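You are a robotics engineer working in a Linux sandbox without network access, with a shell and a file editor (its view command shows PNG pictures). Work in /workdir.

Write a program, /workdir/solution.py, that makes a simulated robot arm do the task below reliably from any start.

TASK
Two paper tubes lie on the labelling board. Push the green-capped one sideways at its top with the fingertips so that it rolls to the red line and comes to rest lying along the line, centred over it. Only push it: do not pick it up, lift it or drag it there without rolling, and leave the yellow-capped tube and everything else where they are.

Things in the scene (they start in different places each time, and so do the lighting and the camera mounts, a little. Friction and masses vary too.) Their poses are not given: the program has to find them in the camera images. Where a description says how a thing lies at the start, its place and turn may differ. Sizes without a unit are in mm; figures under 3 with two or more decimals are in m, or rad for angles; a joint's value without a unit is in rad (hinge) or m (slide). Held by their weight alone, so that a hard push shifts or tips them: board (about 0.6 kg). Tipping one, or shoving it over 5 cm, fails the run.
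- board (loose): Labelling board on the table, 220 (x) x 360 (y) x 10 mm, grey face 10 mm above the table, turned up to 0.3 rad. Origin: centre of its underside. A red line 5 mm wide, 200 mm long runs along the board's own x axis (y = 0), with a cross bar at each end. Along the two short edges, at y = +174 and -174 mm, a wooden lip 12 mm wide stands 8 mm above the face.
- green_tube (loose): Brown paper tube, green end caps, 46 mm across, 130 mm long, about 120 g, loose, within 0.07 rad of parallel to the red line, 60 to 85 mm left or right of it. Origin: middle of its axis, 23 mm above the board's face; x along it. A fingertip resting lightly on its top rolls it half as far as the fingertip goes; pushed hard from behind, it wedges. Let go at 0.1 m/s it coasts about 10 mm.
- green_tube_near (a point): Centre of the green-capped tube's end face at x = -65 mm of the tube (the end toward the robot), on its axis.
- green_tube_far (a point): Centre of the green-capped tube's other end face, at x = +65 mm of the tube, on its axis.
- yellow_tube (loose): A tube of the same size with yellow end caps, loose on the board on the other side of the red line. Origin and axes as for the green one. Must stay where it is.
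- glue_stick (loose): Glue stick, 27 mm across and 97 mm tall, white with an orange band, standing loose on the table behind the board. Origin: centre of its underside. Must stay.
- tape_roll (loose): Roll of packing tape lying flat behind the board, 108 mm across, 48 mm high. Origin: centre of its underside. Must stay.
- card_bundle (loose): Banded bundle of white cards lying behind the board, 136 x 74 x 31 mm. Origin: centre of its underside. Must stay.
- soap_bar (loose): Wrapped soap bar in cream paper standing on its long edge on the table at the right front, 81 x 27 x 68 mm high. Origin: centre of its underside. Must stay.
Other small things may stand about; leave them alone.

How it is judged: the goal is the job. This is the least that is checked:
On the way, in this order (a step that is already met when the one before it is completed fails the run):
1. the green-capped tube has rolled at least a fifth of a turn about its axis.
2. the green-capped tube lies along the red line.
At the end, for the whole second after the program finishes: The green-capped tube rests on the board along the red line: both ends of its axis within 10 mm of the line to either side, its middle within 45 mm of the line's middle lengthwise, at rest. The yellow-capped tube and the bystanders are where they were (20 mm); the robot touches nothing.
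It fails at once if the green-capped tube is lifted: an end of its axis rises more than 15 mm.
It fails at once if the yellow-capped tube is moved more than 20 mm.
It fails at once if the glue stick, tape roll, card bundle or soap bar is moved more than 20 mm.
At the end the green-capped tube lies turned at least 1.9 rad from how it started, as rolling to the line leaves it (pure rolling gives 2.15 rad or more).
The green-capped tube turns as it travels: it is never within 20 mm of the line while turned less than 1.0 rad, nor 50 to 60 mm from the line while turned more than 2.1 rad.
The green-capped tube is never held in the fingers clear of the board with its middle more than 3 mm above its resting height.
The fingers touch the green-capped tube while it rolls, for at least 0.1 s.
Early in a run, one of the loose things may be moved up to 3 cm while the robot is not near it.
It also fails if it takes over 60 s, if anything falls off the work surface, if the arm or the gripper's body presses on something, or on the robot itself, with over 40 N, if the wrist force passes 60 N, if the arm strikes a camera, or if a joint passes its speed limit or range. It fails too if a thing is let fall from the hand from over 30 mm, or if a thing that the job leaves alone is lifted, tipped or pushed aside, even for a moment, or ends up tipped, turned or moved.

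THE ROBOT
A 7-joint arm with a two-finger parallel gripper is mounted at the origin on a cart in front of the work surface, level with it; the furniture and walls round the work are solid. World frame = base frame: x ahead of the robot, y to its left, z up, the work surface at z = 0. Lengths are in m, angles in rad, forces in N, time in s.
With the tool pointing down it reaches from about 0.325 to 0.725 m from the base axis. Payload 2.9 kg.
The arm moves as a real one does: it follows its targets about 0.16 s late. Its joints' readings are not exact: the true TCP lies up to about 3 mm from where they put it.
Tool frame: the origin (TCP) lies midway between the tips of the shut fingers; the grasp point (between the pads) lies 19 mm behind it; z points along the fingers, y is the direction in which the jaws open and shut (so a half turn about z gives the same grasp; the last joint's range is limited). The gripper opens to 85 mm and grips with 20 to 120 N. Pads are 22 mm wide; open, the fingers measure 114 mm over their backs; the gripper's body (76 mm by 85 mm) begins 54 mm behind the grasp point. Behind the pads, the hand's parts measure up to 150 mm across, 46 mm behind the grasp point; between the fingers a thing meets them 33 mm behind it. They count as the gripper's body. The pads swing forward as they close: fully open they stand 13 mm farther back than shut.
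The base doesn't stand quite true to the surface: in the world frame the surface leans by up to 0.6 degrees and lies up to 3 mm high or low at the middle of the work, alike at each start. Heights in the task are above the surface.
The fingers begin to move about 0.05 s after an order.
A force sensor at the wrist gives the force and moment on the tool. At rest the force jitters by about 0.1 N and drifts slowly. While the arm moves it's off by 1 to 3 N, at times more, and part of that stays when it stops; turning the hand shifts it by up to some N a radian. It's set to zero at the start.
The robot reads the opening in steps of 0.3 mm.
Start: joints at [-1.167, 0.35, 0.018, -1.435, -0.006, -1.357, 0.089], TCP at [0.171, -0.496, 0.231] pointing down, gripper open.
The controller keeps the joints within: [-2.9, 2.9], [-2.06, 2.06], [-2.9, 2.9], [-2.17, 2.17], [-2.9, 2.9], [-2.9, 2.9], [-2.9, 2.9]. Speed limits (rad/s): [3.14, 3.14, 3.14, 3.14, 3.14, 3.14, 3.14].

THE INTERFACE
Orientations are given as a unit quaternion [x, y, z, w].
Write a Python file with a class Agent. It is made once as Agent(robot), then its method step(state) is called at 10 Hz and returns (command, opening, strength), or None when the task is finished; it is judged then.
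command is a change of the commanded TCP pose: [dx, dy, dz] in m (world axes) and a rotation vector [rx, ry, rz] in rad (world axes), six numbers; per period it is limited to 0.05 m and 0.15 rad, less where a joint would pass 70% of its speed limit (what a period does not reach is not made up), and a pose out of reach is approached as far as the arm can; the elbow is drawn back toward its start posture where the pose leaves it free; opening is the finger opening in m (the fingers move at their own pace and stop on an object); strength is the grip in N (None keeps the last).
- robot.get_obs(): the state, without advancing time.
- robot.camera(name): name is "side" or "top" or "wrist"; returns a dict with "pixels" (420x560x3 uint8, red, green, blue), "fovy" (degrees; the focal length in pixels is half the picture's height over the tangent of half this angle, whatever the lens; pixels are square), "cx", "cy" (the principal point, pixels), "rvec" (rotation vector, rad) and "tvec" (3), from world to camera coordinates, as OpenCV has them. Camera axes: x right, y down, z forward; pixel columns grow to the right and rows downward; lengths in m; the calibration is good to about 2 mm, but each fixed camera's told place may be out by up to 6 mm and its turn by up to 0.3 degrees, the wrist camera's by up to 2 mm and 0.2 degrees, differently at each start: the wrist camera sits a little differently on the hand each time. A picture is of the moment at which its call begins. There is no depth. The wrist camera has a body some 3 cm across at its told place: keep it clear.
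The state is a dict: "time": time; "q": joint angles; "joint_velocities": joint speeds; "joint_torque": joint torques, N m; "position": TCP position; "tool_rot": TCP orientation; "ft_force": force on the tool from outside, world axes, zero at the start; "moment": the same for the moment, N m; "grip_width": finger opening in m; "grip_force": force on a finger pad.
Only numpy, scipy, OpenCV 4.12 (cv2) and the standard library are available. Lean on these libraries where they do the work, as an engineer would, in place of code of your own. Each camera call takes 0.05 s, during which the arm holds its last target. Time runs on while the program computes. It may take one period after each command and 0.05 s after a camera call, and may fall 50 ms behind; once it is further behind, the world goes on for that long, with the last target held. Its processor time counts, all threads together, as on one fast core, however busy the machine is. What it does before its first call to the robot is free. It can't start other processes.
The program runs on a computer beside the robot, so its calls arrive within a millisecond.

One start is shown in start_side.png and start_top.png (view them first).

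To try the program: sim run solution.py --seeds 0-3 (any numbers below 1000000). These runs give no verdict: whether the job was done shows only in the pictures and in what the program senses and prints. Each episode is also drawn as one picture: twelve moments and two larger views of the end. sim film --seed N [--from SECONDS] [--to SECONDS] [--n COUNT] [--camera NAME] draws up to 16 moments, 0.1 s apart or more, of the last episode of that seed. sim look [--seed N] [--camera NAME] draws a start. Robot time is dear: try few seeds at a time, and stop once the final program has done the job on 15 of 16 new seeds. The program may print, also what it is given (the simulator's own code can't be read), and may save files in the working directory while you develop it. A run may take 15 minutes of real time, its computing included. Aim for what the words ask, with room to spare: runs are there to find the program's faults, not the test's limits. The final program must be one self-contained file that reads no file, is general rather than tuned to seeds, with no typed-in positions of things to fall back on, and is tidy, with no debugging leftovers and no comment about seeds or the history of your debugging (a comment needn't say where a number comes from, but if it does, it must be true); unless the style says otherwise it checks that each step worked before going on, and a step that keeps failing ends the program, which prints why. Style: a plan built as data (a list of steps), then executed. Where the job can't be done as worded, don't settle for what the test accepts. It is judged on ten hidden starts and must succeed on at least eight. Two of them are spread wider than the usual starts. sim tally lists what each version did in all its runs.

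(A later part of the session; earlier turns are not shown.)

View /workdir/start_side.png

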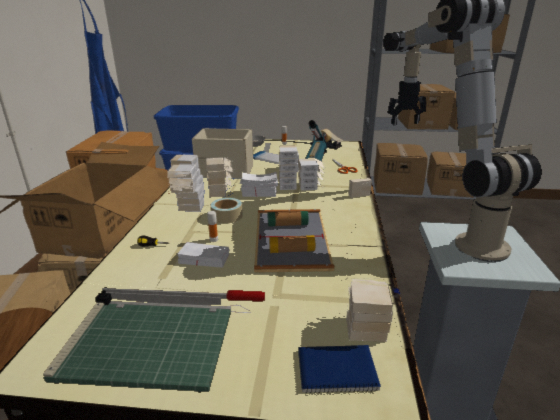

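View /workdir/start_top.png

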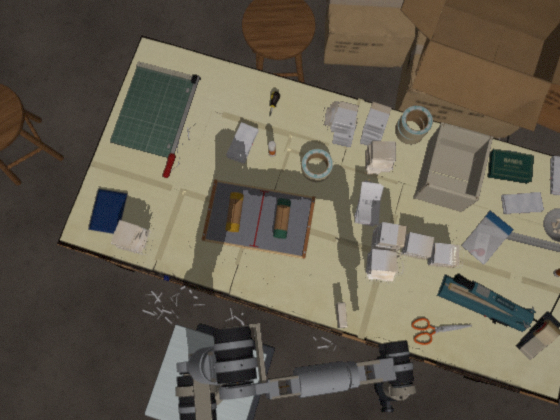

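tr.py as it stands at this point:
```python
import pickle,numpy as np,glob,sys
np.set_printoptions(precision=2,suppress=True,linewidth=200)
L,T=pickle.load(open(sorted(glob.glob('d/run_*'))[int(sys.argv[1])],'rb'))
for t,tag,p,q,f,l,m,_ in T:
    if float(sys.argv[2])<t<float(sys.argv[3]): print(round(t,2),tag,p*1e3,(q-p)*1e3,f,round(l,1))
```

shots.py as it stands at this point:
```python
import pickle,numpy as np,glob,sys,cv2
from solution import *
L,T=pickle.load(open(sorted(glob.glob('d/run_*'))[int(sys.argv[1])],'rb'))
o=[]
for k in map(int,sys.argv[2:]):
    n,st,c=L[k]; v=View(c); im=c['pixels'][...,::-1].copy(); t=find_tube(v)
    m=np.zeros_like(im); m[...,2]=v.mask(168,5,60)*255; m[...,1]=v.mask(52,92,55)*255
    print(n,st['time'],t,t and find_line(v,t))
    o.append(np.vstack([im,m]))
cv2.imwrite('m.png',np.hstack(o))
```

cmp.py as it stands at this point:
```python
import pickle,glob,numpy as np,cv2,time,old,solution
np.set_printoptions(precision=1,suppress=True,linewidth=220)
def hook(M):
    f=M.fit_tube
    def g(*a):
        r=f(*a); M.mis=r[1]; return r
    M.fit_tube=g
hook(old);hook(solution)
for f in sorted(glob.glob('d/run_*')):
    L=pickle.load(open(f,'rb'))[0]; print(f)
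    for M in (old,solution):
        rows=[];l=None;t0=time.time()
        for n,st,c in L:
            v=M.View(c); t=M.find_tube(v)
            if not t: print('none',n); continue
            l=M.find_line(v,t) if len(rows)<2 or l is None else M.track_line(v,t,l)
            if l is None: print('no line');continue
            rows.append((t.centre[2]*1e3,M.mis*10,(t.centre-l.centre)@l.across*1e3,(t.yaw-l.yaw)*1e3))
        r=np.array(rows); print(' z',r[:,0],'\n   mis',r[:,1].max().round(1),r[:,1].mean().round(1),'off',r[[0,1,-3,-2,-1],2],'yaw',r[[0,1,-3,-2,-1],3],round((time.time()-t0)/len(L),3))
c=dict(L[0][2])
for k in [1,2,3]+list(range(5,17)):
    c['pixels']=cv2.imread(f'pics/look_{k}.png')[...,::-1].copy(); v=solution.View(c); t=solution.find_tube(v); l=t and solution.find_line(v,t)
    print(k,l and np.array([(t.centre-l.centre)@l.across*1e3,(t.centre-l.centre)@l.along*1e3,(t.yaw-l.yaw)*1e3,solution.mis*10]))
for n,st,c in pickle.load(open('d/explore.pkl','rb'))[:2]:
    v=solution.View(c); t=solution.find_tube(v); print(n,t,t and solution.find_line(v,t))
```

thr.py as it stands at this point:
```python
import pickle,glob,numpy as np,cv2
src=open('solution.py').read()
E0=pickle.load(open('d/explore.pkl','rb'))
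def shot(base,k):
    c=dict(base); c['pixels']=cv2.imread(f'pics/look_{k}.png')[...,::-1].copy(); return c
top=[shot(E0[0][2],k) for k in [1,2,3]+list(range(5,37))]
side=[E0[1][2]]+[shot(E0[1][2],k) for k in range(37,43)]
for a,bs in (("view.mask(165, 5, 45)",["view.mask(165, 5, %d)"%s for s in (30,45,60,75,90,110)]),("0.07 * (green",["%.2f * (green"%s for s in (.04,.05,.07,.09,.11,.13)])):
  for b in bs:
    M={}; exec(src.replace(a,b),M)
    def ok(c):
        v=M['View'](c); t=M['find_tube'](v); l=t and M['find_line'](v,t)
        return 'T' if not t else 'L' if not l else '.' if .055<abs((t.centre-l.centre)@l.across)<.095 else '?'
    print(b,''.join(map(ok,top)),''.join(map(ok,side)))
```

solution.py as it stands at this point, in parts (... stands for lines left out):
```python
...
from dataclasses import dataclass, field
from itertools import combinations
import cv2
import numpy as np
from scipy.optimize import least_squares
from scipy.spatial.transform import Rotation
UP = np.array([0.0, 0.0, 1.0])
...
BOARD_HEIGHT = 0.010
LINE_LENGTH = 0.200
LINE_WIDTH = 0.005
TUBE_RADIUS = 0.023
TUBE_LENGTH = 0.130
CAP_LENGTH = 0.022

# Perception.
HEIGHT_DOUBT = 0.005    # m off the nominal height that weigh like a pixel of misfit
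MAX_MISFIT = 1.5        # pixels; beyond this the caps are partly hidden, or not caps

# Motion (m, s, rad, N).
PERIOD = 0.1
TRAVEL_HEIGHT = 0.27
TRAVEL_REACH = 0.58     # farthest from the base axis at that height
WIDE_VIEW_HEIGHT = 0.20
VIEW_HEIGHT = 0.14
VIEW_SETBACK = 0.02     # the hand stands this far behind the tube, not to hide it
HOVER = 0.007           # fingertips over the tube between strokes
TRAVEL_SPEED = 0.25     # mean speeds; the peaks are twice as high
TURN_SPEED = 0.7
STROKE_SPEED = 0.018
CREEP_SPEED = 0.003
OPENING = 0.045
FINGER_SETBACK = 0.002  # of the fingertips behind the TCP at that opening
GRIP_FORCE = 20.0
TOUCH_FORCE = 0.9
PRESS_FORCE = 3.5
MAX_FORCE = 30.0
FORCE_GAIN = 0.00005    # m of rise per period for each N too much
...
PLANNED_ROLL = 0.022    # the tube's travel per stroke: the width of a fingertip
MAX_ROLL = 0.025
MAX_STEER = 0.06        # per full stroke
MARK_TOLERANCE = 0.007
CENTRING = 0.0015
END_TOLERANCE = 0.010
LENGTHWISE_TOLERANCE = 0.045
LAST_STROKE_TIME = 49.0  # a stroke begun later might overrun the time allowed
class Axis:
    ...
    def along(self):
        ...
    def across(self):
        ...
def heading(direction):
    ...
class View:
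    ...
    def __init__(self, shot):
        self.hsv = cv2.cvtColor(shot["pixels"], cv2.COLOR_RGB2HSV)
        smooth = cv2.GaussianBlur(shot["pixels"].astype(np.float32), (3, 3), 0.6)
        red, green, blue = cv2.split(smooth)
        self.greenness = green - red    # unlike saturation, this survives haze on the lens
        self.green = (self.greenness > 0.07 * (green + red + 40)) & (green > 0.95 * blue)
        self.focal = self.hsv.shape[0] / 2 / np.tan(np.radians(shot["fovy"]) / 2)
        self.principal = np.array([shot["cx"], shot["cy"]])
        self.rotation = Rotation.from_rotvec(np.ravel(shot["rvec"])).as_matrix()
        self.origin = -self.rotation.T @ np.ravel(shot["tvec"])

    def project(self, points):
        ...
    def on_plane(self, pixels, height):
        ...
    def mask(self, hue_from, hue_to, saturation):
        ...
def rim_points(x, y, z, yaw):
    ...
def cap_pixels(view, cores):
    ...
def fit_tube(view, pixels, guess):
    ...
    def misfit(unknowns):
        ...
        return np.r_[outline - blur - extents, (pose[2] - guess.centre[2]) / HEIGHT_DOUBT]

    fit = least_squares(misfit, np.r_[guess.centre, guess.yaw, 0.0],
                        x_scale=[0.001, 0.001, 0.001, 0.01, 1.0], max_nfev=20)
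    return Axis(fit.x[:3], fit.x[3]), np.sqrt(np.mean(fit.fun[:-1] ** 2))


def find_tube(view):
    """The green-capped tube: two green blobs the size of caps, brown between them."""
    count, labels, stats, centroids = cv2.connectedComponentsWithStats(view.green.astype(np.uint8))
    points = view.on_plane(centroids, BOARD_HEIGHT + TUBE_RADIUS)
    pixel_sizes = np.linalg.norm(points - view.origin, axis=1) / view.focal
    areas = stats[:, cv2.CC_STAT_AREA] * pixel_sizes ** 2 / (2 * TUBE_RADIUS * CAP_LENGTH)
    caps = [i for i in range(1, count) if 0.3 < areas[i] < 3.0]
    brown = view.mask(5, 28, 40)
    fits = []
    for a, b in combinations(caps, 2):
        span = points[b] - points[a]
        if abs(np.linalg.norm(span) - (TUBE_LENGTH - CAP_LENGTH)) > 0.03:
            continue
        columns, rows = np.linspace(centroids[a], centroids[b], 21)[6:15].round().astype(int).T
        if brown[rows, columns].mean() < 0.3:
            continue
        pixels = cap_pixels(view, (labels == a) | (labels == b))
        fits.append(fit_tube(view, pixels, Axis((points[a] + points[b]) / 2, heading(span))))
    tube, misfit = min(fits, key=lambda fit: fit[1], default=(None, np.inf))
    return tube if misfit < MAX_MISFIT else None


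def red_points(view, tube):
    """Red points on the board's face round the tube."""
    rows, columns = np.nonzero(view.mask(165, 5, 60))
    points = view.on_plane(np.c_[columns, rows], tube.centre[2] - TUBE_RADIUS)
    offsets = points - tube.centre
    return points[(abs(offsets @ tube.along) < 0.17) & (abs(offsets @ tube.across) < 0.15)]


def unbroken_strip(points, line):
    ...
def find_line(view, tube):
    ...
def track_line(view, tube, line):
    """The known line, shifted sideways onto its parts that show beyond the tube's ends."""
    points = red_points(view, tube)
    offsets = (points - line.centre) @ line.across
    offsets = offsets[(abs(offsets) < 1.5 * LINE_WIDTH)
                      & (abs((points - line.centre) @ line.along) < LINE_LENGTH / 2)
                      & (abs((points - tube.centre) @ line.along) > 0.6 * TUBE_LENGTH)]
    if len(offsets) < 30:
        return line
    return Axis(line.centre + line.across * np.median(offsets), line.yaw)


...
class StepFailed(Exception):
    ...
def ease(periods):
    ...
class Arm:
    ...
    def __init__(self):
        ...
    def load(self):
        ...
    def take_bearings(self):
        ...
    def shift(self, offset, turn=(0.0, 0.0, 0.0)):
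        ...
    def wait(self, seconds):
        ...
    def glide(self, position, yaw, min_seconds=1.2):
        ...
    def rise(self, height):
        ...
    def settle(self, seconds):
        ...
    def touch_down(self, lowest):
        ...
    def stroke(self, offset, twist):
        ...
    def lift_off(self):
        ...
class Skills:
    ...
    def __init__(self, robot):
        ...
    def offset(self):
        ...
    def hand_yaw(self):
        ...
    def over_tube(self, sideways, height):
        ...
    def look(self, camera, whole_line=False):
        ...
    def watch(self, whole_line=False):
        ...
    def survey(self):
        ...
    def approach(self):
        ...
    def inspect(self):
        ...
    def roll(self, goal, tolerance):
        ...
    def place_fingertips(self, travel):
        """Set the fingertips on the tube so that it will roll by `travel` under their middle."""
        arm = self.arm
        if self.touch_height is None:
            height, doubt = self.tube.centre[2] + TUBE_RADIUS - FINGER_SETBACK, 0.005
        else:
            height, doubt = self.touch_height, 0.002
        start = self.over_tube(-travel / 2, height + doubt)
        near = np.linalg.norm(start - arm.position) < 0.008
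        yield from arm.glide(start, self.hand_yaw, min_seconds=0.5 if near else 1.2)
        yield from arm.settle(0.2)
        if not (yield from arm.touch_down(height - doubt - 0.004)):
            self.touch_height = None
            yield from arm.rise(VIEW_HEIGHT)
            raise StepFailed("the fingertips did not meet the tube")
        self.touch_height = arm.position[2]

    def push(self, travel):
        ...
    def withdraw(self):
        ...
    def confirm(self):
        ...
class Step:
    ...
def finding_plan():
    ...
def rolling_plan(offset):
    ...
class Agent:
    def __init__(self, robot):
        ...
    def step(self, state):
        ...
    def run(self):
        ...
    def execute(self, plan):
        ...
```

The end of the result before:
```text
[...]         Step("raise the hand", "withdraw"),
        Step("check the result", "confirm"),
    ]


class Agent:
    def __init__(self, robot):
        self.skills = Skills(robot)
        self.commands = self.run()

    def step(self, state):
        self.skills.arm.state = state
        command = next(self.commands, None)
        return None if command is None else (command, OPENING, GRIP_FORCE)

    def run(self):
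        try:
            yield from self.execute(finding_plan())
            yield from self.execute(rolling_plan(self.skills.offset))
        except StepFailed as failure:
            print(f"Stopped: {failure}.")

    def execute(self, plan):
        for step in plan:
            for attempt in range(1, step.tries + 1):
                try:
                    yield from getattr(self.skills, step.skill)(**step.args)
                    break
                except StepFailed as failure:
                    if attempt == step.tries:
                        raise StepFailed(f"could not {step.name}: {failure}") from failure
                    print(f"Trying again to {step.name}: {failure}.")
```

```bash
cd /workdir; python3 - <<'E'
s=open('solution.py').read()
a='''    """The known line, shifted sideways onto its parts that show beyond the tube's ends."""
'''
assert a in s
s=s.replace(a,'''    """The known line afresh: in full, or else by its parts that show beyond the tube's ends."""
    clear_of_tube = abs((tube.centre - line.centre) @ line.across) > 1.3 * TUBE_RADIUS
    if clear_of_tube and (whole := find_line(view, tube)):
        return whole
''')
open('solution.py','w').write(s)
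E
sim run solution.py --seeds 100-107
```

```text
seed 100: ran (34.5 s)
  peaks (forces smoothed over 0.04 s; joint_speed as a share of its limit): {'wrist_N': 19.18, 'joint_speed': 0.53}
  printed:
    The tube is on the line: its ends lie -0.4 and +0.6 mm beside the line, its middle +18 mm along it.
seed 101: ran (36.7 s)
  peaks (forces smoothed over 0.04 s; joint_speed as a share of its limit): {'wrist_N': 16.18, 'joint_speed': 0.25}
  printed:
    The tube is on the line: its ends lie +0.6 and +0.6 mm beside the line, its middle +21 mm along it.
seed 102: ran (35.9 s)
  peaks (forces smoothed over 0.04 s; joint_speed as a share of its limit): {'wrist_N': 19.76, 'joint_speed': 0.28}
  printed:
    The tube is on the line: its ends lie -1.3 and -0.1 mm beside the line, its middle +20 mm along it.
seed 103: ran (29.3 s)
  peaks (forces smoothed over 0.04 s; joint_speed as a share of its limit): {'wrist_N': 12.72, 'joint_speed': 0.39}
  printed:
    The tube is on the line: its ends lie -1.2 and +0.3 mm beside the line, its middle +11 mm along it.
seed 104: ran (35.4 s)
  peaks (forces smoothed over 0.04 s; joint_speed as a share of its limit): {'wrist_N': 21.54, 'joint_speed': 0.5}
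  printed:
    The tube is on the line: its ends lie +0.1 and +1.1 mm beside the line, its middle -5 mm along it.
seed 105: ran (36.1 s)
  peaks (forces smoothed over 0.04 s; joint_speed as a share of its limit): {'wrist_N': 11.93, 'joint_speed': 0.2}
  printed:
    The tube is on the line: its ends lie +0.0 and -1.4 mm beside the line, its middle +1 mm along it.
seed 106: ran (47.6 s)
  peaks (forces smoothed over 0.04 s; joint_speed as a share of its limit): {'wrist_N': 20.15, 'joint_speed': 0.48}
  printed:
    Trying again to roll to 40 mm from the line: the fingertips did not meet the tube.
    The tube is on the line: its ends lie -0.0 and +0.9 mm beside the line, its middle +17 mm along it.
seed 107: ran (36.4 s)
  peaks (forces smoothed over 0.04 s; joint_speed as a share of its limit): {'wrist_N': 17.4, 'joint_speed': 0.25}
  printed:
    Trying again to roll onto the line: the tube stopped 2.2 mm off its mark.
    The tube is on the line: its ends lie -0.7 and -0.4 mm beside the line, its middle -14 mm along it.
seed 100 drawn, picture: /workdir/pics/film_20_100.png
seed 101 drawn, picture: /workdir/pics/film_20_101.png
seed 102 drawn, picture: /workdir/pics/film_20_102.png
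seed 103 drawn, picture: /workdir/pics/film_20_103.png
seed 104 drawn, picture: /workdir/pics/film_20_104.png
seed 105 drawn, picture: /workdir/pics/film_20_105.png
seed 106 drawn, picture: /workdir/pics/film_20_106.png
seed 107 drawn, picture: /workdir/pics/film_20_107.png
8 run
```

```bash
cd /workdir; cat solution.py devtail.py > dev.py; sim run dev.py --seeds 106; python3 tr.py -1 6 24
```

```text
seed 106: ran (47.6 s)
  peaks (forces smoothed over 0.04 s; joint_speed as a share of its limit): {'wrist_N': 20.15, 'joint_speed': 0.48}
  printed:
      t 0.0 off 63.1 along 18.8 yaw -0.031 z 32.9 [0.524 0.114]
      t 5.8 off 60.4 along 16.9 yaw -0.060 z 37.6 
    Trying again to roll to 40 mm from the line: the fingertips did not meet the tube.
      t 14.4 off 62.8 along 18.2 yaw -0.037 z 32.8 
          stroke F min -0.3 mean 6.3 max 17.4  touch z-vis -6.5
      t 26.0 off 41.5 along 17.0 yaw 0.005 z 32.2 
          stroke F min -0.1 mean 7.0 max 17.9  touch z-vis -5.6
      t 34.4 off 21.4 along 16.9 yaw 0.006 z 34.9 
          stroke F min -0.2 mean 7.0 max 20.2  touch z-vis -8.8
      t 42.6 off 0.6 along 17.2 yaw 0.005 z 32.3 
      t 45.7 off 0.5 along 17.2 yaw 0.005 z 32.0 
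      t 46.2 off 0.4 along 17.2 yaw 0.007 z 32.9 
    The tube is on the line: its ends lie -0.0 and +0.9 mm beside the line, its middle +17 mm along it.
seed 106 drawn, picture: /workdir/pics/film_21_106.png
1 run
6.05 glide [519.5  132.05 134.11] [0.66 3.6  7.93] [ 0.06 -0.18  0.25] 0.2
6.15 glide [520.19 131.38 125.96] [ 0.72  3.11 14.85] [ 0.32 -0.46  0.3 ] 0.3
6.25 glide [521.11 130.46 114.92] [ 1.85  3.25 23.3 ] [ 0.37 -0.08  0.29] 0.3
6.35 glide [522.18 129.41 102.22] [ 2.83  3.49 30.43] [ 0.41 -0.29  0.44] 0.4
6.45 glide [523.25 128.36  89.52] [ 1.68  3.26 32.9 ] [ 0.17 -0.27  0.14] 0.1
6.55 glide [524.17 127.45  78.49] [ 0.96  2.97 31.94] [-0.23  0.07 -0.09] -0.1
6.65 glide [524.86 126.78  70.33] [ 0.77  2.4  27.65] [-0.26 -0.14  0.59] 0.6
6.75 glide [525.26 126.38  65.5 ] [ 1.03  1.44 21.06] [ 0.53  0.17 -0.17] -0.2
6.85 glide [525.43 126.21  63.54] [ 1.59  0.01 13.77] [ 0.27 -0.43  0.14] 0.1
6.95 glide [525.45 126.19  63.25] [ 1.91 -0.05  7.71] [ 0.29  0.05 -0.18] -0.2
7.05  [525.45 126.19  63.25] [2.11 0.02 4.17] [ 0.13 -0.14 -0.22] -0.2
7.15  [525.45 126.19  63.25] [2.27 0.07 2.66] [-0.14 -0.16  0.21] 0.2
7.25 touch_down [525.45 126.19  62.95] [2.15 0.12 2.31] [-0.18  0.08  0.52] 0.0
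7.35 touch_down [525.45 126.19  62.65] [1.8  0.04 2.14] [-0.12  0.14  0.37] -0.1
7.45 touch_down [525.45 126.19  62.35] [ 1.5  -0.04  2.  ] [0.06 0.13 0.36] -0.2
7.55 touch_down [525.45 126.19  62.05] [ 1.23 -0.15  1.81] [0.08 0.34 0.18] -0.3
7.65 touch_down [525.45 126.19  61.75] [ 0.96 -0.28  1.61] [0.12 0.12 0.09] -0.4
7.75 touch_down [525.45 126.19  61.45] [ 0.72 -0.36  1.45] [0.21 0.37 0.12] -0.4
7.85 touch_down [525.45 126.19  61.15] [ 0.48 -0.41  1.32] [0.07 0.11 0.08] -0.4
7.95 touch_down [525.45 126.19  60.85] [ 0.85 -0.31  1.63] [-0.15  0.09  0.03] -0.5
8.05 touch_down [525.45 126.19  60.55] [ 1.53 -0.11  1.98] [0.2  0.14 0.15] -0.4
8.15 touch_down [525.45 126.19  60.25] [ 1.78 -0.01  2.15] [0.26 0.21 0.22] -0.3
8.25 touch_down [525.45 126.19  59.95] [1.96 0.02 2.26] [0.12 0.11 0.14] -0.4
8.35 touch_down [525.45 126.19  59.65] [2.07 0.06 2.32] [0.18 0.12 0.02] -0.5
8.45 touch_down [525.45 126.19  59.35] [2.14 0.1  2.36] [0.09 0.1  0.17] -0.3
8.55 touch_down [525.45 126.19  59.05] [2.16 0.12 2.38] [ 0.29 -0.01  0.16] -0.4
8.65 touch_down [525.45 126.19  58.75] [2.19 0.09 2.4 ] [ 0.2  -0.04  0.12] -0.4
8.75 touch_down [525.45 126.19  58.45] [2.19 0.09 2.4 ] [0.13 0.06 0.17] -0.3
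8.85 touch_down [525.45 126.19  58.15] [2.19 0.1  2.38] [-0.07 -0.23  0.26] -0.3
8.95 touch_down [525.45 126.19  57.85] [2.2  0.09 2.4 ] [ 0.07 -0.04  0.04] -0.5
9.05 touch_down [525.45 126.19  57.55] [2.19 0.12 2.4 ] [ 0.06 -0.16  0.22] -0.3
9.15 touch_down [525.45 126.19  57.25] [2.22 0.09 2.42] [-0.03 -0.04  0.22] -0.3
9.25 touch_down [525.45 126.19  56.95] [2.21 0.11 2.42] [-0.02 -0.11  0.22] -0.3
9.35 touch_down [525.45 126.19  56.65] [2.21 0.11 2.4 ] [0.05 0.02 0.22] -0.3
9.45 touch_down [525.45 126.19  56.35] [2.21 0.1  2.41] [ 0.22 -0.06  0.22] -0.3
9.55 touch_down [525.45 126.19  56.05] [2.2  0.06 2.4 ] [ 0.04 -0.03  0.29] -0.2
9.65 touch_down [525.45 126.19  55.75] [2.2  0.11 2.41] [ 0.17 -0.11  0.23] -0.3
9.75 touch_down [525.45 126.19  55.45] [2.2  0.12 2.42] [0.21 0.09 0.14] -0.4
9.85 touch_down [525.45 126.19  55.15] [2.16 0.1  2.36] [ 0.27 -0.05  0.04] -0.5
9.95 touch_down [525.45 126.19  54.85] [2.19 0.11 2.39] [ 0.29 -0.22  0.13] -0.4
10.05 touch_down [525.45 126.19  54.55] [2.2  0.12 2.41] [ 0.37 -0.12  0.19] -0.3
10.15 touch_down [525.45 126.19  54.25] [2.19 0.07 2.39] [ 0.36 -0.11  0.28] -0.2
10.25 touch_down [525.45 126.19  53.95] [2.22 0.07 2.4 ] [ 0.32 -0.06  0.28] -0.2
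10.35 touch_down [525.45 126.19  53.65] [2.21 0.12 2.4 ] [ 0.32 -0.1   0.3 ] -0.2
10.45 touch_down [525.45 126.19  53.35] [2.21 0.1  2.4 ] [ 0.48 -0.25  0.31] -0.2
10.55 touch_down [525.45 126.19  53.05] [2.22 0.08 2.41] [ 0.45 -0.3   0.15] -0.4
10.65 touch_down [525.45 126.19  52.75] [2.22 0.08 2.43] [ 0.45 -0.18  0.17] -0.3
10.75 touch_down [525.45 126.19  52.45] [2.21 0.08 2.4 ] [ 0.44 -0.3   0.05] -0.5
10.85 touch_down [525.45 126.19  52.15] [2.23 0.13 2.44] [ 0.41 -0.29  0.14] -0.4
10.95 touch_down [525.45 126.19  51.85] [2.21 0.1  2.4 ] [ 0.36 -0.41  0.03] -0.5
11.05 touch_down [525.45 126.19  51.55] [2.24 0.11 2.42] [ 0.23 -0.36  0.13] -0.4
11.15 touch_down [525.45 126.19  51.25] [2.29 0.12 2.45] [ 0.35 -0.25  0.28] -0.2
11.25 touch_down [525.45 126.19  50.95] [2.32 0.13 2.49] [ 0.45 -0.25  0.12] -0.4
11.35 touch_down [525.45 126.19  50.65] [2.34 0.14 2.5 ] [ 0.34 -0.33  0.26] -0.3
11.45 touch_down [525.45 126.19  50.35] [2.36 0.12 2.49] [ 0.24 -0.14  0.05] -0.5
11.55 touch_down [525.45 126.19  50.05] [2.43 0.17 2.54] [ 0.31 -0.25  0.15] -0.4
11.65 touch_down [525.45 126.19  49.75] [2.42 0.19 2.54] [ 0.37 -0.08  0.03] -0.5
11.75 touch_down [525.45 126.19  49.45] [2.49 0.18 2.58] [ 0.43 -0.31  0.01] -0.5
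11.85 touch_down [525.45 126.19  49.15] [2.52 0.21 2.62] [ 0.34 -0.23  0.17] -0.3
11.95  [525.45 126.19  50.28] [2.57 0.22 1.19] [ 0.46 -0.24  0.21] -0.3
12.05  [525.45 126.19  57.4 ] [ 2.55  0.22 -6.07] [ 0.19 -0.18  0.25] -0.3
12.15  [525.45 126.19  72.99] [  2.54   0.21 -21.63] [ 0.32 -0.12  0.16] -0.4
12.25  [525.45 126.19  94.57] [  0.63  -0.31 -41.27] [-0.26 -0.46 -1.23] -1.7
12.35  [525.45 126.19 116.15] [  0.95  -0.23 -50.64] [ 0.16  0.17 -0.84] -1.4
12.45  [525.45 126.19 131.75] [  1.83  -0.07 -48.  ] [-0.22 -0.02  0.04] -0.5
12.55  [525.45 126.19 138.87] [  2.38  -0.02 -35.3 ] [-0.16 -0.19  0.85] 0.3
12.65  [525.45 126.19 140.  ] [  2.62  -0.08 -19.43] [ 0.18 -0.78  1.4 ] 0.9
12.75  [525.45 126.19 140.  ] [ 2.45 -0.22 -8.26] [ 0.34 -0.15  1.32] 0.8
12.9  [525.45 126.19 140.  ] [ 2.01 -0.08 -1.24] [-0.21  0.24  0.56] 0.0
13.05  [525.45 126.19 140.  ] [1.93 0.15 0.57] [0.24 0.09 0.34] -0.2
13.2  [525.45 126.19 140.75] [2.05 0.03 0.45] [0.32 0.22 0.33] -0.2
13.3  [525.45 126.19 145.45] [ 2.12 -0.05 -3.96] [0.32 0.07 0.16] -0.4
13.4  [525.45 126.19 155.75] [  2.08  -0.13 -13.31] [0.3  0.69 0.07] -0.4
13.5  [525.45 126.19 170.  ] [  2.03  -0.28 -23.96] [ 0.23 -0.35 -0.06] -0.6
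13.6  [525.45 126.19 184.25] [  2.06   0.05 -30.37] [-0.27  0.26 -0.71] -1.2
13.7  [525.45 126.19 194.55] [  2.28   0.24 -28.88] [-0.47  0.46  0.06] -0.5
13.8  [525.45 126.19 199.25] [  2.51   0.44 -20.47] [ 0.12 -0.11 -0.11] -0.6
13.9  [525.45 126.19 200.  ] [  2.53   0.59 -10.15] [-0.08  0.03  0.34] -0.2
14.0  [525.45 126.19 200.  ] [ 2.36  0.62 -3.24] [-0.23  0.11  0.52] 0.0
14.1  [525.45 126.19 200.  ] [ 2.11  0.58 -0.25] [0.05 0.11 0.35] -0.2
14.2  [525.45 126.19 200.  ] [1.96 0.54 0.79] [-0.31  0.02 -0.02] -0.5
14.3  [525.45 126.19 200.  ] [1.93 0.56 1.18] [-0.01 -0.22 -0.23] -0.7
14.4 glide [525.46 126.2  199.47] [1.92 0.57 1.86] [-0.13 -0.08  0.02] -0.5
14.55 glide [525.49 126.3  195.93] [1.93 0.48 5.48] [-0.11 -0.04 -0.05] -0.6
14.65 glide [525.57 126.55 187.17] [ 1.85  0.21 14.23] [-0.2  -0.05 -0.08] -0.6
14.75 glide [525.71 126.97 172.39] [ 2.79 -0.04 29.  ] [ 0.15 -0.34  0.63] 0.1
14.85 glide [525.9  127.53 152.4 ] [ 3.86 -0.26 44.33] [ 0.02 -0.3   1.91] 1.4
14.95 glide [526.12 128.17 129.4 ] [ 3.39 -0.74 54.08] [0.06 0.35 0.98] 0.5
15.05 glide [526.33 128.82 106.39] [ 3.35 -0.42 59.67] [ 0.58 -0.26  0.12] -0.4
15.15 glide [526.52 129.38  86.4 ] [ 3.59 -0.59 59.  ] [-0.5   0.26  0.6 ] 0.1
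15.25 glide [526.66 129.8   71.62] [ 3.69 -0.37 51.85] [0.67 0.03 0.37] -0.2
15.35 glide [526.74 130.04  62.86] [ 3.66  0.01 40.11] [0.66 0.47 0.42] -0.1
15.45 glide [526.78 130.14  59.32] [ 3.59  0.35 26.9 ] [-0.02 -0.01 -0.93] -1.5
15.55 glide [526.78 130.16  58.79] [ 3.51  0.48 15.47] [ 0.46  0.08 -0.5 ] -1.0
15.65  [526.78 130.16  58.79] [3.11 0.18 8.02] [ 0.23 -0.35 -0.23] -0.8
15.75  [526.78 130.16  58.79] [2.89 0.14 4.52] [-0.31  0.16  0.21] -0.3
15.85 touch_down [526.78 130.16  58.49] [2.72 0.09 3.34] [-0.02 -0.02  0.28] 0.0
15.95 touch_down [526.78 130.16  58.19] [2.64 0.03 2.99] [ 0.09 -0.02  0.15] -0.1
16.05 touch_down [526.78 130.16  57.89] [ 2.56 -0.1   2.8 ] [0.18 0.09 0.25] -0.0
16.15 touch_down [526.78 130.16  57.59] [ 2.5  -0.2   2.67] [ 0.22 -0.01  0.16] -0.1
16.25 touch_down [526.78 130.16  57.29] [ 2.48 -0.27  2.59] [0.17 0.05 0.3 ] 0.0
16.35 touch_down [526.78 130.16  56.99] [ 2.47 -0.36  2.55] [ 0.05 -0.13  0.18] -0.1
16.45 touch_down [526.78 130.16  56.69] [ 2.36 -0.2   2.48] [ 0.13 -0.23  0.33] 0.1
16.55 touch_down [526.78 130.16  56.39] [ 2.3  -0.09  2.45] [ 0.12 -0.04  0.42] 0.1
16.65 touch_down [526.78 130.16  56.09] [ 2.27 -0.04  2.44] [-0.   -0.13  0.33] 0.1
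16.75 touch_down [526.78 130.16  55.79] [2.23 0.04 2.42] [-0.02 -0.06  0.27] -0.0
16.85 touch_down [526.78 130.16  55.49] [2.23 0.06 2.43] [-0.15  0.03  0.23] -0.0
16.95 touch_down [526.78 130.16  55.19] [2.24 0.06 2.42] [ 0.06 -0.02  0.41] 0.1
17.05 touch_down [526.78 130.16  54.89] [2.21 0.09 2.41] [-0.05 -0.01  0.19] -0.1
17.15 touch_down [526.78 130.16  54.59] [2.2  0.11 2.42] [0.   0.09 0.3 ] 0.0
17.25 touch_down [526.78 130.16  54.29] [2.2 0.1 2.4] [-0.1   0.23  0.29] 0.0
17.35 touch_down [526.78 130.16  53.99] [2.2  0.11 2.41] [0.01 0.16 0.2 ] -0.1
17.45 touch_down [526.78 130.16  53.69] [2.21 0.09 2.42] [0.1  0.22 0.34] 0.1
17.55 touch_down [526.78 130.16  53.39] [2.2  0.11 2.39] [0.19 0.1  0.27] -0.0
17.65 touch_down [526.78 130.16  53.09] [2.2  0.1  2.42] [ 0.1  -0.03  0.22] -0.1
17.75 touch_down [526.78 130.16  52.79] [2.19 0.1  2.4 ] [0.04 0.04 0.34] 0.1
17.85 touch_down [526.78 130.16  52.49] [2.2  0.1  2.39] [0.1  0.03 0.29] 0.0
17.95 touch_down [526.78 130.16  52.19] [2.22 0.1  2.41] [-0.    0.09  0.44] 0.2
18.05 touch_down [526.78 130.16  51.89] [2.2  0.09 2.41] [0.01 0.11 0.45] 0.2
18.15 touch_down [526.78 130.16  51.59] [2.21 0.12 2.4 ] [0.02 0.18 0.33] 0.1
18.25 touch_down [526.78 130.16  51.29] [2.2  0.11 2.4 ] [0.07 0.18 0.37] 0.1
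18.35 touch_down [526.78 130.16  50.99] [2.19 0.1  2.39] [-0.01  0.36  0.41] 0.1
18.45 touch_down [526.78 130.16  50.69] [2.19 0.11 2.41] [0.04 0.31 0.19] -0.1
18.55 touch_down [526.78 130.16  50.39] [2.21 0.11 2.42] [0.07 0.29 0.3 ] 0.0
18.65 touch_down [526.78 130.16  50.09] [2.2  0.1  2.41] [ 0.11 -0.01  0.25] -0.0
18.75 touch_down [526.78 130.16  49.79] [2.2  0.11 2.43] [0.18 0.16 0.43] 0.2
18.85 touch_down [526.78 130.16  49.49] [2.19 0.09 2.4 ] [-0.04  0.17  0.43] 0.2
18.95 touch_down [526.78 130.16  49.19] [2.21 0.09 2.41] [-0.04  0.14  0.45] 0.2
19.05 touch_down [526.78 130.16  48.89] [2.21 0.1  2.42] [-0.08 -0.11  0.37] 0.1
19.15 touch_down [526.78 130.16  48.59] [2.21 0.1  2.4 ] [ 0.26 -0.01  0.5 ] 0.2
19.25 touch_down [526.78 130.16  48.29] [2.18 0.11 2.39] [-0.02  0.01  0.26] -0.0
19.35 touch_down [526.78 130.16  47.99] [2.18 0.11 2.42] [0.06 0.14 0.19] -0.1
19.45 touch_down [526.78 130.16  47.69] [2.22 0.11 2.43] [0.02 0.19 0.27] -0.0
19.55 touch_down [526.78 130.16  47.39] [2.2  0.06 2.41] [-0.07 -0.05  0.08] -0.2
19.65 touch_down [526.78 130.16  47.09] [2.21 0.11 2.43] [-0.05 -0.05  0.08] -0.2
19.75 stroke [526.78 130.16  46.97] [2.23 0.12 2.34] [-0.29  0.07  1.32] 1.0
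19.85 stroke [526.78 130.16  46.91] [2.24 0.12 2.29] [-0.35  0.2   2.61] 2.3
19.95 stroke [526.78 130.14  46.9 ] [2.24 0.18 2.28] [-0.3   0.29  3.48] 3.2
20.05 stroke [526.77 130.01  46.94] [2.26 0.31 2.2 ] [-0.29  0.47  4.57] 4.3
20.15 stroke [526.76 129.66  47.01] [2.27 0.68 2.08] [-0.59  0.46  5.3 ] 5.0
20.25 stroke [526.72 129.    47.1 ] [2.28 1.56 1.93] [-0.49  0.43  5.54] 5.3
20.35 stroke [526.67 127.97  47.18] [2.3  2.84 1.8 ] [-0.05  0.6   5.47] 5.2
20.45 stroke [526.6  126.5   47.32] [2.34 4.42 1.62] [0.07 0.57 6.49] 6.2
20.55 stroke [526.5  124.58  47.54] [2.39 6.35 1.31] [0.11 0.84 8.18] 7.9
20.65 stroke [526.38 122.22  47.85] [2.44 9.11 0.85] [-0.16  1.03  9.95] 9.7
20.75 stroke [526.24 119.46  48.29] [ 2.56 12.72  0.19] [-0.91  2.65 12.63] 12.4
20.85 stroke [526.08 116.34  48.99] [ 2.59 13.04 -0.37] [-0.82  2.54 17.72] 17.4
20.95 stroke [525.9  112.96  49.65] [ 2.65 13.86 -0.76] [-1.02  1.94 16.93] 16.7
21.05 stroke [525.72 109.42  50.23] [ 2.72 14.38 -1.08] [-0.23  0.97 15.44] 15.2
21.15 stroke [525.54 105.82  50.74] [ 2.8  14.88 -1.42] [ 0.11  0.69 13.9 ] 13.6
21.25 stroke [525.36 102.27  51.16] [ 2.94 15.25 -1.67] [ 0.25  0.66 12.19] 11.9
21.35 stroke [525.19  98.89  51.41] [ 2.97 14.62 -1.82] [1.48 0.14 8.86] 8.6
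21.45 stroke [525.03  95.78  51.59] [ 3.1  13.07 -1.99] [1.18 0.29 7.43] 7.2
21.55 stroke [524.88  93.01  51.78] [ 3.19 10.47 -2.12] [1.28 0.51 7.43] 7.2
21.65 stroke [524.76  90.65  51.89] [ 3.24  7.89 -2.19] [ 1.02 -0.09  6.07] 5.8
21.75 stroke [524.67  88.74  51.97] [ 3.26  7.58 -2.25] [1.8  0.39 5.26] 5.0
21.85 stroke [524.59  87.27  52.01] [ 3.1   6.45 -2.27] [1.49 0.3  4.72] 4.4
21.95 stroke [524.54  86.23  51.92] [ 2.32  5.24 -2.03] [0.69 0.03 1.99] 1.7
22.05 stroke [524.5   85.58  51.73] [ 1.64  3.89 -1.47] [-0.47 -0.02  0.01] -0.3
22.15 stroke [524.49  85.23  51.55] [ 2.06  2.54 -0.08] [-0.35 -0.04  0.03] -0.2
22.25 stroke [524.48  85.1   51.37] [2.23 1.49 0.91] [ 0.03 -0.4   0.2 ] -0.1
22.35 stroke [524.48  85.08  51.19] [2.23 0.74 1.47] [ 0.34 -0.25  0.2 ] -0.1
22.45 stroke [524.48  85.08  51.01] [2.26 0.39 1.81] [ 0.14 -0.33  0.19] -0.1
22.55 lift_off [524.48  85.08  51.31] [2.18 0.16 1.48] [ 0.09 -0.12 -0.04] -0.3
22.65 lift_off [524.48  85.08  51.71] [2.17 0.11 1.08] [ 0.07 -0.06  0.13] -0.1
22.75 lift_off [524.48  85.08  52.21] [2.15 0.08 0.57] [ 0.13 -0.04  0.2 ] -0.1
22.85 lift_off [524.48  85.08  53.01] [ 2.04  0.02 -0.04] [-0.05  0.04  0.13] -0.1
22.95 lift_off [524.48  85.08  54.51] [ 1.8  -0.08 -1.09] [-0.05 -0.02  0.18] -0.1
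23.05 lift_off [524.48  85.08  56.01] [ 1.47 -0.21 -2.02] [ 0.19 -0.21  0.11] -0.2
23.15 glide [524.48  85.16  56.  ] [ 0.93 -0.45 -1.19] [ 0.01 -0.15 -0.11] -0.4
23.25 glide [524.5   85.72  55.96] [ 0.41 -1.2  -0.24] [-0.16 -0.06  0.33] 0.1
23.35 glide [524.54  87.1   55.84] [ 0.08 -2.65  0.25] [-0.24 -0.07  0.39] 0.1
23.45 glide [524.62  89.44  55.64] [ 0.78 -4.79  1.05] [ 0.08 -0.13  0.4 ] 0.1
23.55 glide [524.72  92.59  55.36] [ 1.41 -7.36  1.84] [ 0.21 -0.43  0.28] 0.0
23.65 glide [524.84  96.22  55.05] [ 1.79 -9.03  2.67] [ 0.18 -0.48  0.06] -0.2
23.75 glide [524.95  99.85  54.74] [ 2.13 -9.77  3.54] [-0.29 -0.21  0.22] -0.1
23.85 glide [525.06 103.    54.47] [ 2.47 -9.62  4.45] [ 0.18 -0.43  0.48] 0.2
23.95 glide [525.13 105.34  54.27] [ 2.76 -8.13  5.12] [ 0.34 -0.06  0.8 ] 0.5
```

```bash
cd /workdir; cat > shots.py <<'E'
import pickle,numpy as np,glob,sys,cv2
import solution
from solution import *
L,T=pickle.load(open(sorted(glob.glob('d/run_*'))[int(sys.argv[1])],'rb'))
print([(i,round(l[1]['time'],1)) for i,l in enumerate(L)])
o=[]; f=solution.fit_tube
for k in map(int,sys.argv[2:]):
    n,st,c=L[k]; v=View(c); im=c['pixels'][...,::-1].copy()
    m=cv2.cvtColor(np.clip(100+5*v.greenness,0,255).astype(np.uint8),cv2.COLOR_GRAY2BGR); m2=np.zeros_like(m); m2[v.green]=(0,255,0)
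    def g(view,p,gu):
        m2[p[:,1],p[:,0],2]=255; r=f(view,p,gu); print(k,r); return r
    solution.fit_tube=g; find_tube(v)
    o.append(np.vstack([im[60:360],m[60:360],m2[60:360]]))
cv2.imwrite('m.png',np.hstack(o))
E
python3 shots.py -1 1 4 8
```

View /workdir/m.png

```text
[(0, 0.0), (1, 5.8), (2, 5.8), (3, 12.8), (4, 12.9), (5, 13.1), (6, 14.4), (7, 24.4), (8, 24.5), (9, 24.6), (10, 26.0), (11, 26.0), (12, 32.7), (13, 32.9), (14, 33.0), (15, 34.4), (16, 34.4), (17, 41.0), (18, 41.1), (19, 41.2), (20, 42.6), (21, 44.0), (22, 44.2), (23, 44.4), (24, 45.7), (25, 46.2)]
1 (Axis(centre=array([0.52446855, 0.11594138, 0.03763148]), yaw=np.float64(-0.09412368048621259)), np.float64(1.2453948440828242))
4 (Axis(centre=array([0.52423678, 0.11463946, 0.03856819]), yaw=np.float64(-0.11527137470106517)), np.float64(1.9575527335410663))
8 (Axis(centre=array([0.52233743, 0.09561409, 0.04046949]), yaw=np.float64(0.05274957330610723)), np.float64(4.2353119646043575))
```

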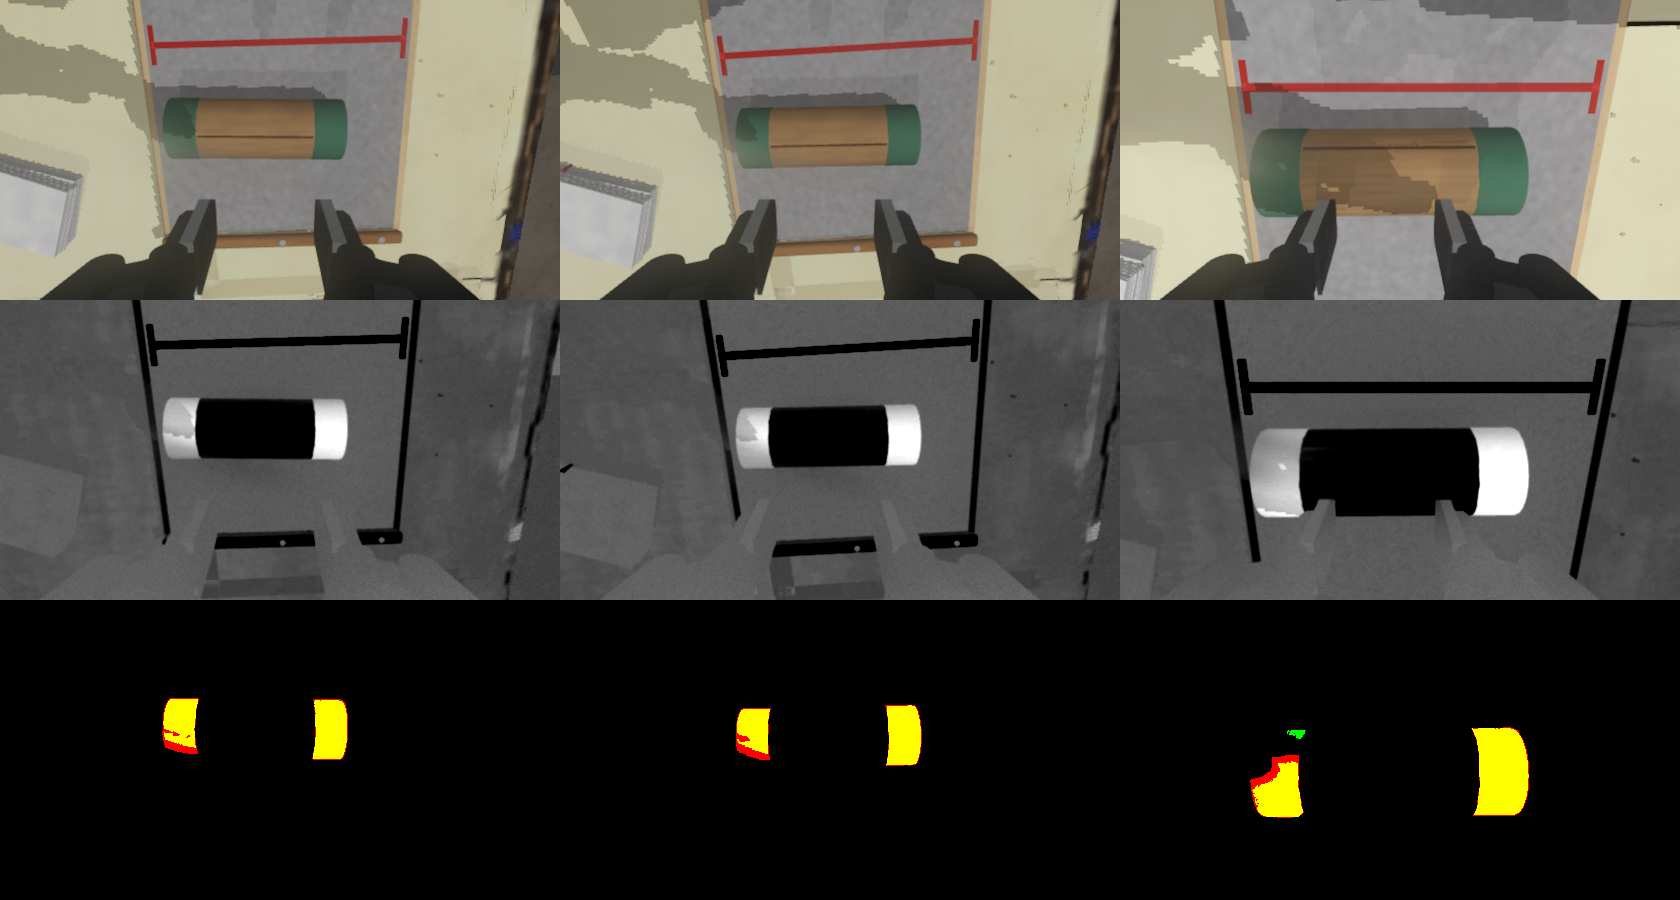

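```bash
cd /workdir; cp solution.py old.py; python3 - <<'E'
s=open('solution.py').read()
def rep(a,b):
    global s
    assert s.count(a)==1,a
    s=s.replace(a,b)
rep('''        self.green = (self.greenness > 0.07 * (green + red + 40)) & (green > 0.95 * blue)
''','''        self.green_share = self.greenness / (green + red + 40) * (green > 0.95 * blue)
''')
rep('''MAX_MISFIT =''','''GREEN_LEVELS = (0.07, 0.045, 0.03, 0.018, 0.1)  # tried in turn; glare and shade dim the caps
GOOD_MISFIT = 0.45      # pixels; no need to try further levels
MAX_MISFIT =''')
i=s.index('def find_tube'); j=s.index('def red_points')
s=s[:i]+'''def tube_fits(view, level):
    """Fits to each pair of cap-sized blobs greener than `level` with brown between them."""
    green = (view.green_share > level).astype(np.uint8)
    count, labels, stats, centroids = cv2.connectedComponentsWithStats(green)
    points = view.on_plane(centroids, BOARD_HEIGHT + TUBE_RADIUS)
    pixel_sizes = np.linalg.norm(points - view.origin, axis=1) / view.focal
    areas = stats[:, cv2.CC_STAT_AREA] * pixel_sizes ** 2 / (2 * TUBE_RADIUS * CAP_LENGTH)
    caps = [i for i in range(1, count) if 0.3 < areas[i] < 3.0]
    brown = view.mask(5, 28, 40)
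    for a, b in combinations(caps, 2):
        span = points[b] - points[a]
        if abs(np.linalg.norm(span) - (TUBE_LENGTH - CAP_LENGTH)) > 0.03:
            continue
        columns, rows = np.linspace(centroids[a], centroids[b], 21)[6:15].round().astype(int).T
        if brown[rows, columns].mean() < 0.3:
            continue
        pixels = cap_pixels(view, (labels == a) | (labels == b))
        yield fit_tube(view, pixels, Axis((points[a] + points[b]) / 2, heading(span)))


def find_tube(view):
    """The green-capped tube: the pair of green blobs that best fits its outline."""
    best, least_misfit = None, MAX_MISFIT
    for level in GREEN_LEVELS:
        for tube, misfit in tube_fits(view, level):
            if misfit < least_misfit:
                best, least_misfit = tube, misfit
        if least_misfit < GOOD_MISFIT:
            break
    return best


'''+s[j:]
rep("height - doubt - 0.004","height - doubt - 0.006")
open('solution.py','w').write(s)
E
cat > cmp.py <<'E'
import pickle,glob,numpy as np,cv2,time,old,solution
np.set_printoptions(precision=1,suppress=True,linewidth=220)
rng=np.random.default_rng(0)
def haze(c,a):
    im=c['pixels'].astype(np.float32); y,x=np.mgrid[:420,:560]; cx,cy=rng.uniform(130,430),rng.uniform(150,280)
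    w=(a*np.exp(-((x-cx)**2+(y-cy)**2)/2/110**2))[...,None]
    c=dict(c); c['pixels']=np.clip(im*(1-w)+w*np.array([215,210,190])+rng.normal(0,1,im.shape),0,255).astype(np.uint8); return c
Ls=[pickle.load(open(f,'rb'))[0] for f in sorted(glob.glob('d/run_*'))]
M=solution
print([ (round(t.centre[2]*1e3,1),round(t.yaw,3)) if (t:=M.find_tube(M.View(c))) else None for n,st,c in Ls[-1]])
for a in (0,0.2,0.4):
  S=[(c,haze(c,a) if a else c) for L in Ls for n,st,c in L]
  for M in (old,solution):
    e=[];none=0;nl=0;T=[]
    for c,h in S:
        v0=solution.View(c); r=solution.find_tube(v0); t0=time.process_time(); v=M.View(h); t=M.find_tube(v); T.append(time.process_time()-t0)
        if not t: none+=1; continue
        e.append(abs(np.r_[(t.centre-r.centre)@r.across,t.centre[2]-r.centre[2],t.yaw-r.yaw])*1e3)
        if solution.find_line(v0,r) and not M.find_line(v,t): nl+=1
    print(a,M.__name__,len(S),'none',none,'noline',nl,'p95',np.percentile(e,95,axis=0),'max',np.max(e,axis=0),'t',round(max(T),3))
E
python3 cmp.py; sed -i 's/for a,bs in .*/for a,bs in (("GOOD_MISFIT = 0.45",["GOOD_MISFIT = 0.45","GOOD_MISFIT = 0"]),):/' thr.py; python3 thr.py
```

```text
[(np.float64(32.9), np.float64(-0.055)), (np.float64(31.7), np.float64(-0.073)), (np.float64(31.8), np.float64(-0.073)), (np.float64(30.5), np.float64(-0.072)), (np.float64(30.7), np.float64(-0.072)), (np.float64(31.0), np.float64(-0.072)), (np.float64(32.8), np.float64(-0.07)), (np.float64(29.3), np.float64(-0.024)), (np.float64(29.1), np.float64(-0.024)), (np.float64(29.1), np.float64(-0.024)), (np.float64(32.2), np.float64(-0.025)), (np.float64(32.0), np.float64(-0.026)), (np.float64(29.8), np.float64(-0.02)), (np.float64(29.9), np.float64(-0.021)), (np.float64(30.0), np.float64(-0.021)), (np.float64(34.9), np.float64(-0.024)), (np.float64(35.3), np.float64(-0.024)), (np.float64(30.6), np.float64(-0.013)), (np.float64(30.2), np.float64(-0.014)), (np.float64(30.2), np.float64(-0.015)), (np.float64(32.3), np.float64(-0.025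)), (np.float64(30.6), np.float64(-0.022)), (np.float64(30.8), np.float64(-0.022)), (np.float64(30.5), np.float64(-0.022)), (np.float64(32.0), np.float64(-0.025)), (np.float64(32.9), np.float64(-0.023))]
0 old 134 none 15 noline 0 p95 [0. 0. 0.] max [ 2.4  5.9 20.8] t 0.015
0 solution 134 none 0 noline 0 p95 [0. 0. 0.] max [0. 0. 0.] t 0.035
0.2 old 134 none 18 noline 1 p95 [0.5 2.4 8.6] max [ 1.5  5.4 16.6] t 0.033
0.2 solution 134 none 0 noline 1 p95 [0.3 0.7 3.4] max [ 0.5  1.4 14.3] t 0.035
0.4 old 134 none 67 noline 1 p95 [ 0.9  5.5 18.4] max [ 1.5  8.3 34.6] t 0.01
0.4 solution 134 none 4 noline 3 p95 [0.3 1.1 3.6] max [0.7 1.9 9.2] t 0.045
GOOD_MISFIT = 0.45 ................................... LLLLLLL
GOOD_MISFIT = 0 ................................... LLLLLLL
```

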